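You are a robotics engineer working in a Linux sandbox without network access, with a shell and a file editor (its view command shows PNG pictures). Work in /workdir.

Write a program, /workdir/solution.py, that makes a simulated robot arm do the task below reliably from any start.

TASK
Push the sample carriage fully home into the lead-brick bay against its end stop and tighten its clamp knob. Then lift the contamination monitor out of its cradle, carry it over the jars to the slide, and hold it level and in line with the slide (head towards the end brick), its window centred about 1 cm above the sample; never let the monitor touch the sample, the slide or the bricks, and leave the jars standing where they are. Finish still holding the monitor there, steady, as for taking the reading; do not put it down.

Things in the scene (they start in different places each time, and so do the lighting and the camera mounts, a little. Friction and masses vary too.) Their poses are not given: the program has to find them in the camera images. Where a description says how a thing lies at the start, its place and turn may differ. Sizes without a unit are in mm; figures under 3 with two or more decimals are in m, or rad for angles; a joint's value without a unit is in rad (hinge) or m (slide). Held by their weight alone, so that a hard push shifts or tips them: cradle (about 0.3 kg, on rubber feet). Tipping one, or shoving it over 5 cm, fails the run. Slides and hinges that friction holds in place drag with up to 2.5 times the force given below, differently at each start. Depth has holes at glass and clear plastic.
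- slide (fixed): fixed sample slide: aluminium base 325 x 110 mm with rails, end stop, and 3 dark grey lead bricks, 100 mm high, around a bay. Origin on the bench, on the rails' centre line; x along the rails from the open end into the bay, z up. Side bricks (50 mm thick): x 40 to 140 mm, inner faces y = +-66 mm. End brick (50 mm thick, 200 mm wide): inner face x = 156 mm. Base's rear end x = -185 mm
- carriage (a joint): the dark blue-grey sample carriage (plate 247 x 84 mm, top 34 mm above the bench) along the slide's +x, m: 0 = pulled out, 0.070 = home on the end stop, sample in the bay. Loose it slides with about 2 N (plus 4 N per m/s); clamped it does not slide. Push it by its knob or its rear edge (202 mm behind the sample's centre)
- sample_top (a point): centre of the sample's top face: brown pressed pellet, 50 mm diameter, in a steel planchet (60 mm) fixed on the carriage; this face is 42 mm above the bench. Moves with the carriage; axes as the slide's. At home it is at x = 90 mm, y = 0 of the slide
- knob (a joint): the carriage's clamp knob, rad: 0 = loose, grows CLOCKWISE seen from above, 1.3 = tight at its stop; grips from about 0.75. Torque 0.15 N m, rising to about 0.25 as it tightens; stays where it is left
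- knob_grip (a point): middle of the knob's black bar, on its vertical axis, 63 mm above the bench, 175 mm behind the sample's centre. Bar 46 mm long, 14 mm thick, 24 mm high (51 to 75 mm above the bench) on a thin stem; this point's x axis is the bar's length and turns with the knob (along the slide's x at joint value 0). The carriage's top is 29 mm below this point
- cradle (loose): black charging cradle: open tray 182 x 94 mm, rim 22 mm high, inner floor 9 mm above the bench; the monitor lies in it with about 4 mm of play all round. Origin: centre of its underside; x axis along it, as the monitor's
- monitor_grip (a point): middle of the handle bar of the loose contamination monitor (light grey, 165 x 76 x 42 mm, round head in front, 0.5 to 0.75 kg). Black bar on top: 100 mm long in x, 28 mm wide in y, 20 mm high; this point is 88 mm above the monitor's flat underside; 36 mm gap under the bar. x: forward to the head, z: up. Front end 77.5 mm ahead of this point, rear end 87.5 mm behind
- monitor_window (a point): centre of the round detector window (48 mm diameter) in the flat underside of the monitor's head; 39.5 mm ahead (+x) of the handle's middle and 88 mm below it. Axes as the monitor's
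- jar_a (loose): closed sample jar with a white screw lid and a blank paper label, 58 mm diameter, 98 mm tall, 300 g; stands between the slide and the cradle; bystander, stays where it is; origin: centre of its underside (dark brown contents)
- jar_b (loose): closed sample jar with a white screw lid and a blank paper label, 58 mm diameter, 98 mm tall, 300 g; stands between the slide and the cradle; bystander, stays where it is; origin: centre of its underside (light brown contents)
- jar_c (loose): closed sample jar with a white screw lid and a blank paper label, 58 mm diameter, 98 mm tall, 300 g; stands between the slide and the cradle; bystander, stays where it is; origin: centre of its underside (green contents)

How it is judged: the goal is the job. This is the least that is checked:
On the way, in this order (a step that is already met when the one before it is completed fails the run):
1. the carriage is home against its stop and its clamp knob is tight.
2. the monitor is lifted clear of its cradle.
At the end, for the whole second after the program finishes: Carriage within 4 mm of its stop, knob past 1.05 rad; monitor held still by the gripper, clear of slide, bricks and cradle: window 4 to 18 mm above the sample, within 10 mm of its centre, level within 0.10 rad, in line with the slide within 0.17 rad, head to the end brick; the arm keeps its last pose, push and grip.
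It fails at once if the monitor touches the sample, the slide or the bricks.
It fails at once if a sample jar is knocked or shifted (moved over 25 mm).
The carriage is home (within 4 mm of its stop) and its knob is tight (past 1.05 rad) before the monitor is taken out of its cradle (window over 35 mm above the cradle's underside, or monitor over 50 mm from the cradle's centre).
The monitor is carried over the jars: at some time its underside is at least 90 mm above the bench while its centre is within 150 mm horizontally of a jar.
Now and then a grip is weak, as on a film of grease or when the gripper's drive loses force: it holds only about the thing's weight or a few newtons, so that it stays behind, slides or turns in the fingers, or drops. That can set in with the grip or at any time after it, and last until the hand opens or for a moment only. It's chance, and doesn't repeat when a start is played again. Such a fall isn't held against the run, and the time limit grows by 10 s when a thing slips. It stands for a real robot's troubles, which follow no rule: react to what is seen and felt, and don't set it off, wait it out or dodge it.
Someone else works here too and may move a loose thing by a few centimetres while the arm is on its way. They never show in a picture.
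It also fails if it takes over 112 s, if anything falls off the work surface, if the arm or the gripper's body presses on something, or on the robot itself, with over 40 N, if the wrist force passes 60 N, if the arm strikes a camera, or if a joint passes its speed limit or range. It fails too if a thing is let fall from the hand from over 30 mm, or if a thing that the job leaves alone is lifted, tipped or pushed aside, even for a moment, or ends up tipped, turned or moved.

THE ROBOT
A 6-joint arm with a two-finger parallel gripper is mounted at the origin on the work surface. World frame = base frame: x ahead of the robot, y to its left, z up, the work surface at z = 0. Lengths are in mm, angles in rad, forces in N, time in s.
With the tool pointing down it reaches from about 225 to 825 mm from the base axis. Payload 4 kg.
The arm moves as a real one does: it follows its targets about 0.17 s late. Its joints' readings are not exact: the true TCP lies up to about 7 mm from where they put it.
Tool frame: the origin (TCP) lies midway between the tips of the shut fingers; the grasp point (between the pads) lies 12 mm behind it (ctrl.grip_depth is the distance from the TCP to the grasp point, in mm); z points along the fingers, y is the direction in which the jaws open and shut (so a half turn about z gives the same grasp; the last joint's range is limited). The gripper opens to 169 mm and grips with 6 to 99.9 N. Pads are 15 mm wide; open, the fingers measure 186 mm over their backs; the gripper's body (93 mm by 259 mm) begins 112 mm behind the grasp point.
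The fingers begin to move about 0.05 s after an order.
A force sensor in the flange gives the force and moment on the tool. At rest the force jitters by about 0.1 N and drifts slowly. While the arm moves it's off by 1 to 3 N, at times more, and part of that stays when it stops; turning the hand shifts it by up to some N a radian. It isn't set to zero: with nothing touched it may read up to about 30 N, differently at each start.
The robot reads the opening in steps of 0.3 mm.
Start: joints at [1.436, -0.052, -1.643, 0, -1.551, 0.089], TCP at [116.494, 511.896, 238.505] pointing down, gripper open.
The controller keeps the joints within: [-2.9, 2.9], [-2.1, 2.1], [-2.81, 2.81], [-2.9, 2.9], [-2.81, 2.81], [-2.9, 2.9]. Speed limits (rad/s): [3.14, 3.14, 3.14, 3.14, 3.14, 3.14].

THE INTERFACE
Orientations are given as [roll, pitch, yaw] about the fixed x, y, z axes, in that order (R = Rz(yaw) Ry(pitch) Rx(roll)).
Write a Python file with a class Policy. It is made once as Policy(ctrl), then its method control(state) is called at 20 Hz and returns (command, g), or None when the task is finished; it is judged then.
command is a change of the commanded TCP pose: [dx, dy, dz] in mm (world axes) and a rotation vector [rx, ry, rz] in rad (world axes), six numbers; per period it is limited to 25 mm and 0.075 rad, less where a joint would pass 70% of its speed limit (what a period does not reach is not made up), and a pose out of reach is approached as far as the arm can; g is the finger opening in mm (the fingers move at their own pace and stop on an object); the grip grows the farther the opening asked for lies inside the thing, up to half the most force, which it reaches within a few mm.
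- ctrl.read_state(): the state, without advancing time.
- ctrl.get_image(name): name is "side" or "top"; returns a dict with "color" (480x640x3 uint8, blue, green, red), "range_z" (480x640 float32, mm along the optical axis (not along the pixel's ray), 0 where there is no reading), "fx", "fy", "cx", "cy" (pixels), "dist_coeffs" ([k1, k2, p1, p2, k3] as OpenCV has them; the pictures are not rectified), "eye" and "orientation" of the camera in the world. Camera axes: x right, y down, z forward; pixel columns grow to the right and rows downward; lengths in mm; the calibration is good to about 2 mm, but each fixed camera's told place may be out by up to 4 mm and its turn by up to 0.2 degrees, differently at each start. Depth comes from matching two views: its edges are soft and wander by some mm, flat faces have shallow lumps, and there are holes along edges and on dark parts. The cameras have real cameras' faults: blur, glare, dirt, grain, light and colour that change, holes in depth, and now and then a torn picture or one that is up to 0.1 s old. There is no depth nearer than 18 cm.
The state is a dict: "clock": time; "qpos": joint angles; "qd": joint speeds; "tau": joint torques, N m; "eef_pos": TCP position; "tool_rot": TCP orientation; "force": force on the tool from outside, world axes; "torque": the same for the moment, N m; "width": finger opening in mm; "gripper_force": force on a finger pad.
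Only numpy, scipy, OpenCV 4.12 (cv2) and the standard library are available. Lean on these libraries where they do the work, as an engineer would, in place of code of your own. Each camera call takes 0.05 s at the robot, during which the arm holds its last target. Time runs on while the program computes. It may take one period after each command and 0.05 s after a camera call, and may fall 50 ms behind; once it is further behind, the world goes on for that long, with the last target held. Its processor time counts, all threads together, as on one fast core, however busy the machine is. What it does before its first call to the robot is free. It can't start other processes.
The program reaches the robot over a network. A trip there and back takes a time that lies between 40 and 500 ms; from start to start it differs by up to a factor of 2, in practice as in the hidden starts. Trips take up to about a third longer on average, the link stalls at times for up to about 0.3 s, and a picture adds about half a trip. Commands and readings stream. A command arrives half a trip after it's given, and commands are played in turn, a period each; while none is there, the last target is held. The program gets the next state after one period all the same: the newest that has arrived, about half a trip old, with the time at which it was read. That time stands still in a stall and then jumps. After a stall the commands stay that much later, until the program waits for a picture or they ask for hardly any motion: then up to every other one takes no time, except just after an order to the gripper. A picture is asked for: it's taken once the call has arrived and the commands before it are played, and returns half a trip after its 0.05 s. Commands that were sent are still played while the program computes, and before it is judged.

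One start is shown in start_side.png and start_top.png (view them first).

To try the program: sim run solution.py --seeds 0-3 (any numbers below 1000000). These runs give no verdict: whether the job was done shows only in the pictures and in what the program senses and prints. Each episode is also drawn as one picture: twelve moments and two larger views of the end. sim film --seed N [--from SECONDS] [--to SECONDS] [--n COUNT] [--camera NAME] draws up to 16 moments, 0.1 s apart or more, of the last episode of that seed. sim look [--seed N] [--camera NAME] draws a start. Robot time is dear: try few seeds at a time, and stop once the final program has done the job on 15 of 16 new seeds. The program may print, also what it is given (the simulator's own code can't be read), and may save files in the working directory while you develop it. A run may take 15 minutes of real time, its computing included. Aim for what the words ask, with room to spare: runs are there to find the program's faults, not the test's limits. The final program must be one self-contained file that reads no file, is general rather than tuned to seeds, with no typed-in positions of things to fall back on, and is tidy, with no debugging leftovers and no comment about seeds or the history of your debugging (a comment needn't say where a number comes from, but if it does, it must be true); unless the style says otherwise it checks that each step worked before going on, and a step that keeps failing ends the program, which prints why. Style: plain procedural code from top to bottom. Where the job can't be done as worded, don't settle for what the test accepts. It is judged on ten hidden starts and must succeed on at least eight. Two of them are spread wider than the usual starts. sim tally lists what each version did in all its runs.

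View /workdir/start_side.png

View /workdir/start_top.png

```bash
cd /workdir; ls -la; sim --help; sim run --help; sim look --help; sim film --help; nproc; python3 -V
```

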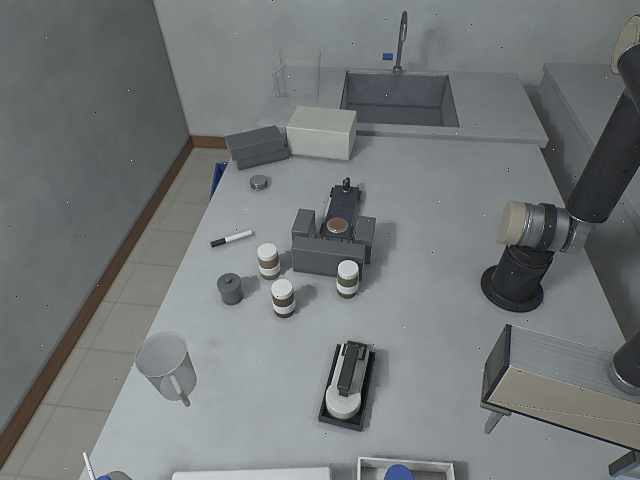

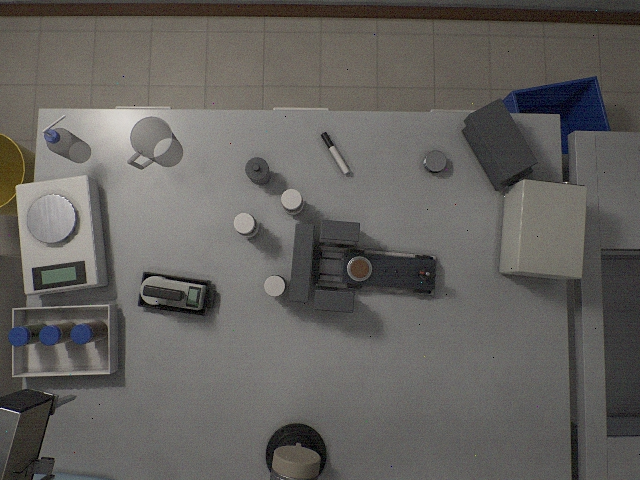

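```text
total 940
drwxr-xr-x  3 agent agent   4096 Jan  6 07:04 .
drwxr-xr-x 23 root  root    4096 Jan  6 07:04 ..
drwxr-xr-x  2 agent agent   4096 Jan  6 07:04 pics
-rw-r--r--  1 agent agent 376725 Jan  1  1970 start_side.png
-rw-r--r--  1 agent agent 569715 Jan  1  1970 start_top.png
usage: sim [-h] {run,look,film,tally} ...

positional arguments:
  {run,look,film,tally}

options:
  -h, --help            show this help message and exit
usage: sim run [-h] [--seeds SEEDS] [--film] program

positional arguments:
  program

options:
  -h, --help     show this help message and exit
  --seeds SEEDS
  --film
usage: sim look [-h] [--seed SEED] [--camera CAMERA]

options:
  -h, --help       show this help message and exit
  --seed SEED
  --camera CAMERA
usage: sim film [-h] [--seed SEED] [--from START] [--to STOP] [--n N]
                [--camera CAMERA]

options:
  -h, --help       show this help message and exit
  --seed SEED
  --from START
  --to STOP
  --n N
  --camera CAMERA
4
Python 3.13.15
```

```bash
cd /workdir; mkdir -p data; cat > probe.py <<'E'
import numpy as np, pickle, time, os
class Policy:
    def __init__(s, ctrl):
        s.c=ctrl
    def control(s, st):
        d={'st':st,'side':[], 'top':[]}
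        for i in range(4):
            for n in ('side','top'):
                d[n].append(s.c.get_image(n))
            print(s.c.read_state()['clock'])
        print(st, [a for a in dir(s.c) if a[0]!='_'], s.c.grip_depth)
        for n in ('side','top'):
            print({k:v for k,v in d[n][0].items() if k not in('color','range_z')})
        pickle.dump(d,open('data/p_%d.pkl'%time.time_ns(),'wb'))
        return None
E
sim run probe.py --seeds 0-1; ls data pics
```

```text
seed 0: ran (4.83 s)
  peaks (forces smoothed over 0.04 s; joint_speed as a share of its limit): {'wrist_N': 0.02, 'joint_speed': 0.0}
  printed:
    0.75
    1.6333
    2.5083
    3.4083
    {'clock': 0.0, 'qpos': array([ 1.43536782, -0.05252599, -1.64534017,  0.00354715, -1.54920442,
            0.08874466]), 'qd': array([ 0.00102206, -0.0006732 , -0.00185863, -0.00077397, -0.00205011,
            0.00018317]), 'tau': array([ 4.42203162e-03, -2.46558946e+01,  2.21483125e+01, -1.32817804e+00,
           -4.55521404e-02,  9.59329017e-02]), 'eef_pos': array([115.31304101, 511.83192583, 237.16948432]), 'tool_rot': array([-3.13809809e+00,  7.38713837e-04,  1.34654711e+00]), 'force': array([  4.65791313,   8.5595503 , -14.31217914]), 'torque': array([ 0.22868934, -0.28439904, -0.09469224]), 'gripper_force': 0.0, 'width': 169.065} ['MotionError', 'get_image', 'grip_depth', 'read_state'] 11.5
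    {'fx': 413.59999999999997, 'fy': 413.59999999999997, 'cx': 319.5, 'cy': 239.5, 'dist_coeffs': array([-0.,  0.,  0.,  0.,  0.]), 'eye': array([415.15627338, 744.5410613 , 891.95376745]), 'orientation': array([-2.35652795, -0.01354973, -2.94519268])}
    {'fx': 463.1133333333333, 'fy': 462.9133333333333, 'cx': 319.70666666666665, 'cy': 245.05999999999997, 'dist_coeffs': array([-7.390e-03, -5.318e-02, -5.800e-04,  2.000e-05,  3.621e-02]), 'eye': array([ 444.26505071,  -47.89557747, 1276.88379366]), 'orientation': array([-3.04470881e+00, -2.00268261e-03, -1.57672016e+00])}
seed 1: ran (6.02 s)
  peaks (forces smoothed over 0.04 s; joint_speed as a share of its limit): {'wrist_N': 0.02, 'joint_speed': 0.0}
  printed:
    1.025
    2.1917
    3.3833
    4.5333
    {'clock': 0.0, 'qpos': array([ 1.43536947, -0.05252448, -1.64534247,  0.00354551, -1.54920396,
            0.08874902]), 'qd': array([-3.21979923e-04,  2.74262190e-04, -1.57196795e-03, -4.59566587e-05,
            1.68994803e-03,  1.87904246e-03]), 'tau': array([ 5.60416680e-03, -2.46630429e+01,  2.21510105e+01, -1.32736847e+00,
           -3.95282427e-02,  9.88288096e-02]), 'eef_pos': array([115.31273432, 511.83129824, 237.16753146]), 'tool_rot': array([-3.13810002e+00,  7.41908469e-04,  1.34654443e+00]), 'force': array([ 1.16609411, -8.44024328, -3.69814832]), 'torque': array([-0.08906737,  0.03050651, -0.08321775]), 'gripper_force': 0.0, 'width': 169.065} ['MotionError', 'get_image', 'grip_depth', 'read_state'] 11.5
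    {'fx': 413.59999999999997, 'fy': 413.59999999999997, 'cx': 319.5, 'cy': 239.5, 'dist_coeffs': array([-0.,  0.,  0.,  0.,  0.]), 'eye': array([414.66717362, 759.07786898, 906.13176369]), 'orientation': array([-2.3644518 ,  0.01589639, -2.9789237 ])}
    {'fx': 463.1133333333333, 'fy': 462.9133333333333, 'cx': 319.70666666666665, 'cy': 245.05999999999997, 'dist_coeffs': array([-7.390e-03, -5.318e-02, -5.800e-04,  2.000e-05,  3.621e-02]), 'eye': array([ 429.23258117,  -38.07799786, 1299.53118132]), 'orientation': array([-3.03586346e+00,  1.76415523e-03, -1.59095947e+00])}
2 run
data:
p_1799219115616723262.pkl
p_1799219116616634047.pkl

pics:
```

```bash
cd /workdir; sed -i 's/^        print(st.*//; s/^            print(.*/            pass/' probe.py; sim run probe.py --seeds 2-11 | grep ran; ls data; cd data; i=0; for f in $(ls p_*|sort); do mv $f s$i.pkl; i=$((i+1)); done; cd ..; cat > v.py <<'E'
import pickle,cv2,numpy as np
for n in ('top','side'):
    ims=[pickle.load(open(f'data/s{i}.pkl','rb'))[n][0]['color'] for i in range(12)]
    cv2.imwrite(f'pics/all_{n}.png',np.vstack([np.hstack(ims[i*3:i*3+3]) for i in range(4)]))
E
python3 v.py; ls pics . ; python3 -c "import matplotlib"
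```

View /workdir/pics/all_top.png

View /workdir/pics/all_side.png

```text
seed 2: ran (5.94 s)
seed 3: ran (4.19 s)
seed 4: ran (5.15 s)
seed 5: ran (5.38 s)
seed 6: ran (6.0 s)
seed 7: ran (4.0 s)
seed 8: ran (5.59 s)
seed 9: ran (4.56 s)
seed 10: ran (4.87 s)
seed 11: ran (4.61 s)
p_1799219115616723262.pkl
p_1799219116616634047.pkl
p_1799219133420666876.pkl
p_1799219133731319358.pkl
p_1799219133845335170.pkl
p_1799219134026231679.pkl
p_1799219142110409762.pkl
p_1799219142480206246.pkl
p_1799219142522387666.pkl
p_1799219142642214502.pkl
p_1799219149451245602.pkl
p_1799219150107863502.pkl
.:
data
pics
probe.py
start_side.png
start_top.png
v.py

pics:
all_side.png
all_top.png
Traceback (most recent call last):
  File "<string>", line 1, in <module>
    import matplotlib
ModuleNotFoundError: No module named 'matplotlib'
```

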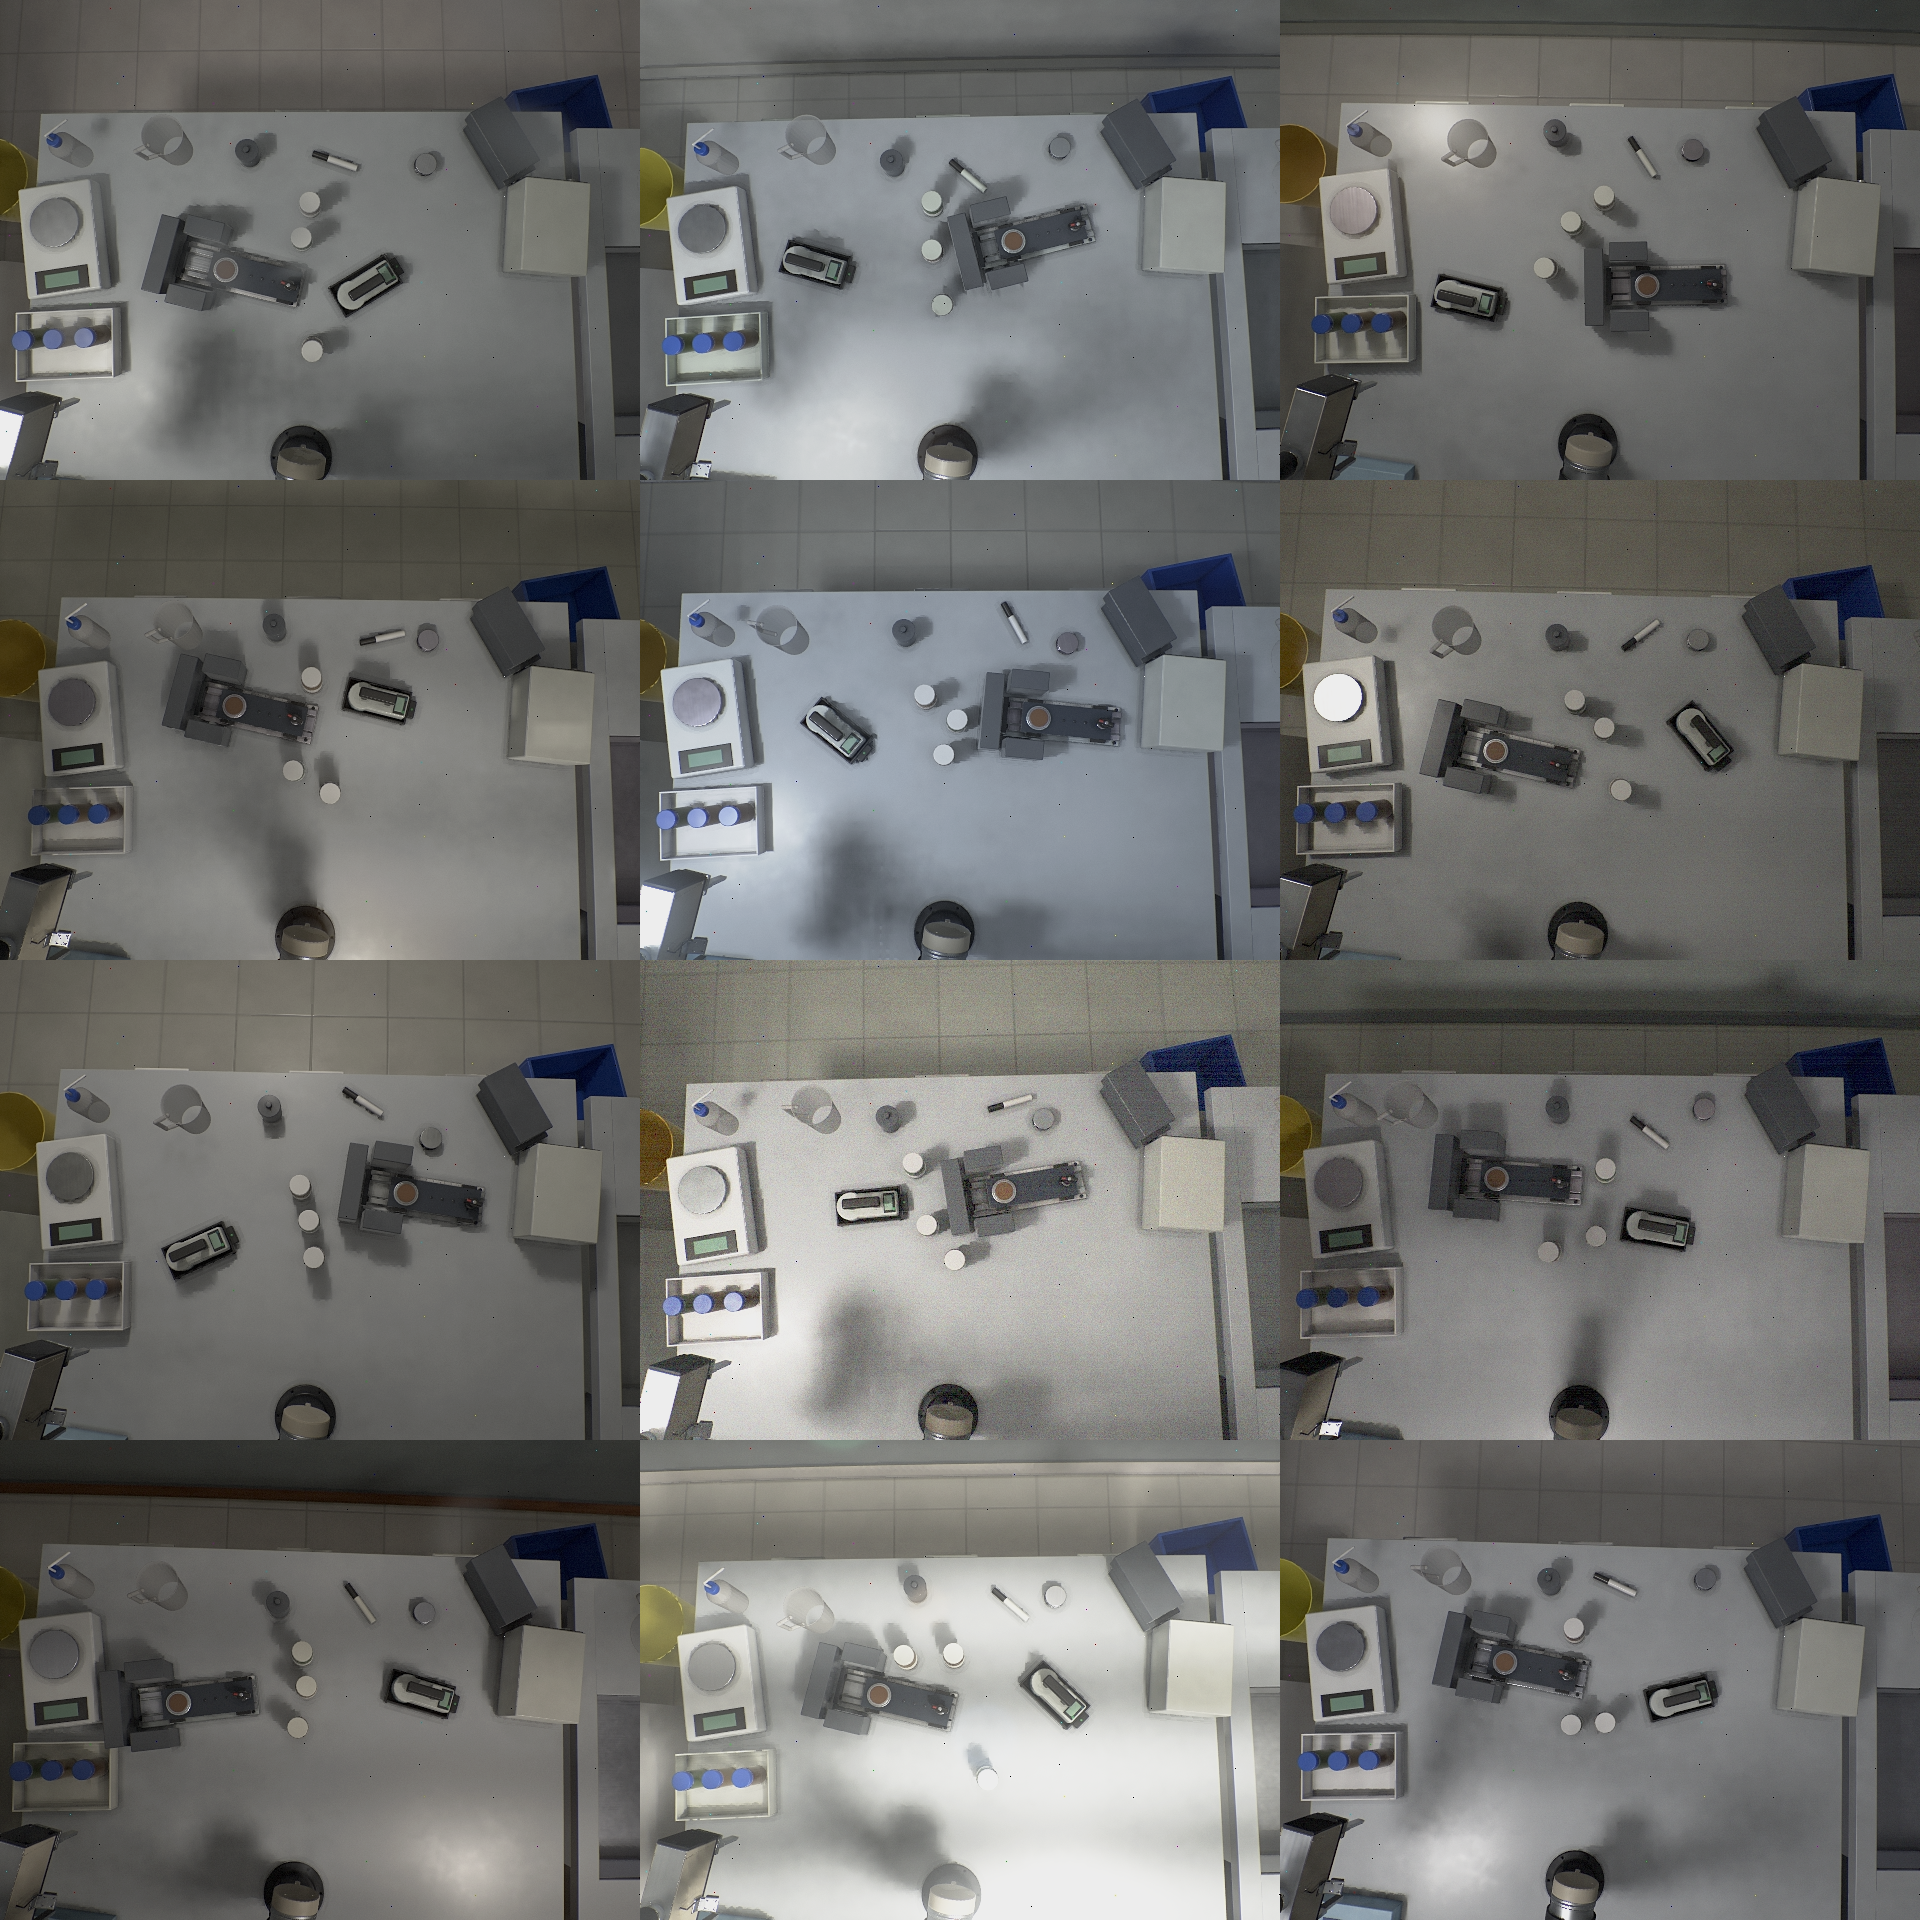

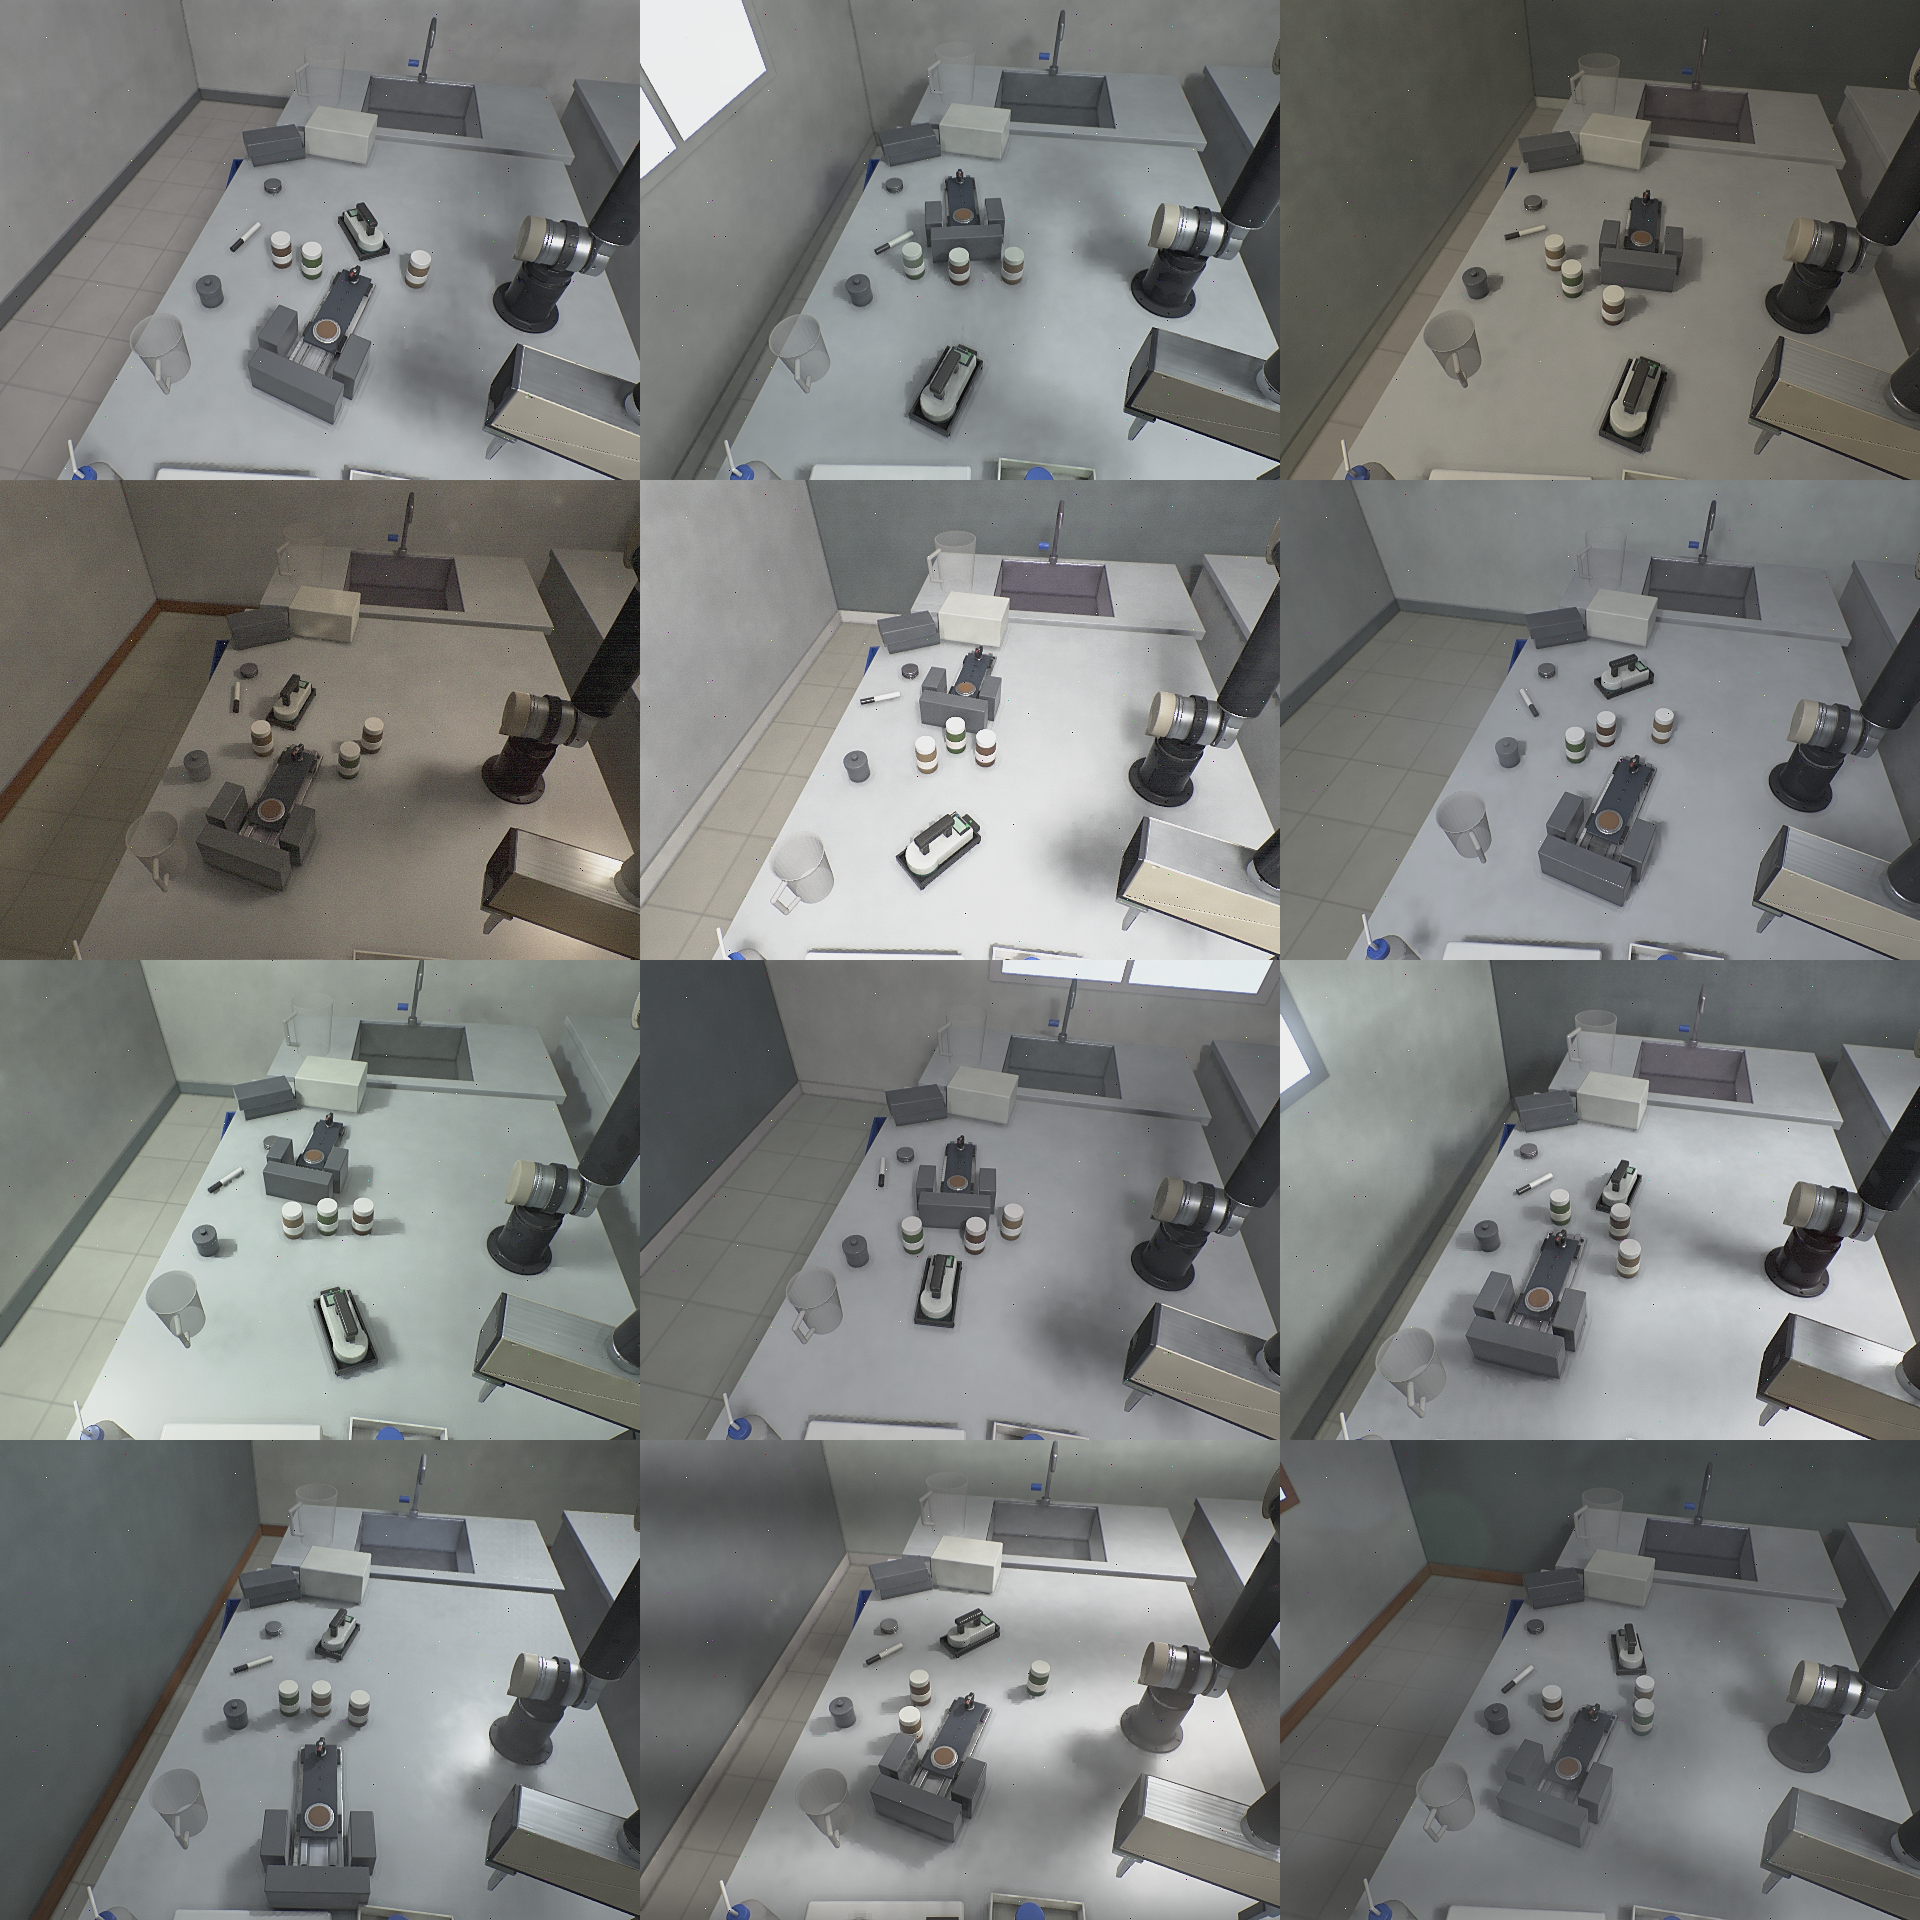

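```bash
cd /workdir; cat > u.py <<'E'
import pickle,cv2,numpy as np
from scipy.spatial.transform import Rotation as Rot
def load(i): return pickle.load(open(f'data/s{i}.pkl','rb'))
def cloud(im):
    K=np.array([[im['fx'],0,im['cx']],[0,im['fy'],im['cy']],[0,0,1]])
    u,v=np.meshgrid(np.arange(640.),np.arange(480.))
    n=cv2.undistortPoints(np.stack([u,v],-1).reshape(-1,1,2),K,im['dist_coeffs']).reshape(480,640,2)
    r=np.dstack([n,np.ones((480,640))])@Rot.from_euler('xyz',im['orientation']).as_matrix().T
    P=im['eye']+r*im['range_z'][...,None]
    P[im['range_z']<=0]=np.nan
    return P
def hcol(z,lo=-10,hi=120):
    c=cv2.applyColorMap(np.clip((np.nan_to_num(z)-lo)/(hi-lo)*255,0,255).astype(np.uint8),cv2.COLORMAP_TURBO); c[np.isnan(z)]=0; return c
E
cat > v.py <<'E'
from u import *
rows=[]
for i in (0,7):
    d=load(i); im=d['top'][0]; z=cloud(im)[...,2]
    a=np.vstack([im['color'][140:340,130:460],hcol(z)[140:340,130:460]])
    rows.append(cv2.resize(a,None,fx=3,fy=3,interpolation=cv2.INTER_CUBIC))
cv2.imwrite('pics/a.png',np.hstack(rows))
rows=[]
for i in (0,7):
    d=load(i); im=d['side'][0]; z=cloud(im)[...,2]
    a=np.vstack([im['color'][170:430,200:450],hcol(z)[170:430,200:450]])
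    rows.append(cv2.resize(a,None,fx=3,fy=3,interpolation=cv2.INTER_CUBIC))
cv2.imwrite('pics/b.png',np.hstack(rows))
rows=[]
for i in (0,7,9):
    d=load(i); rows.append(np.hstack([hcol(cloud(d[n][k])[...,2],-15,15) for n,k in (('top',0),('top',1),('side',0))]))
cv2.imwrite('pics/c.png',np.vstack(rows))
E
python3 v.py
```

View /workdir/pics/a.png

View /workdir/pics/b.png

View /workdir/pics/c.png

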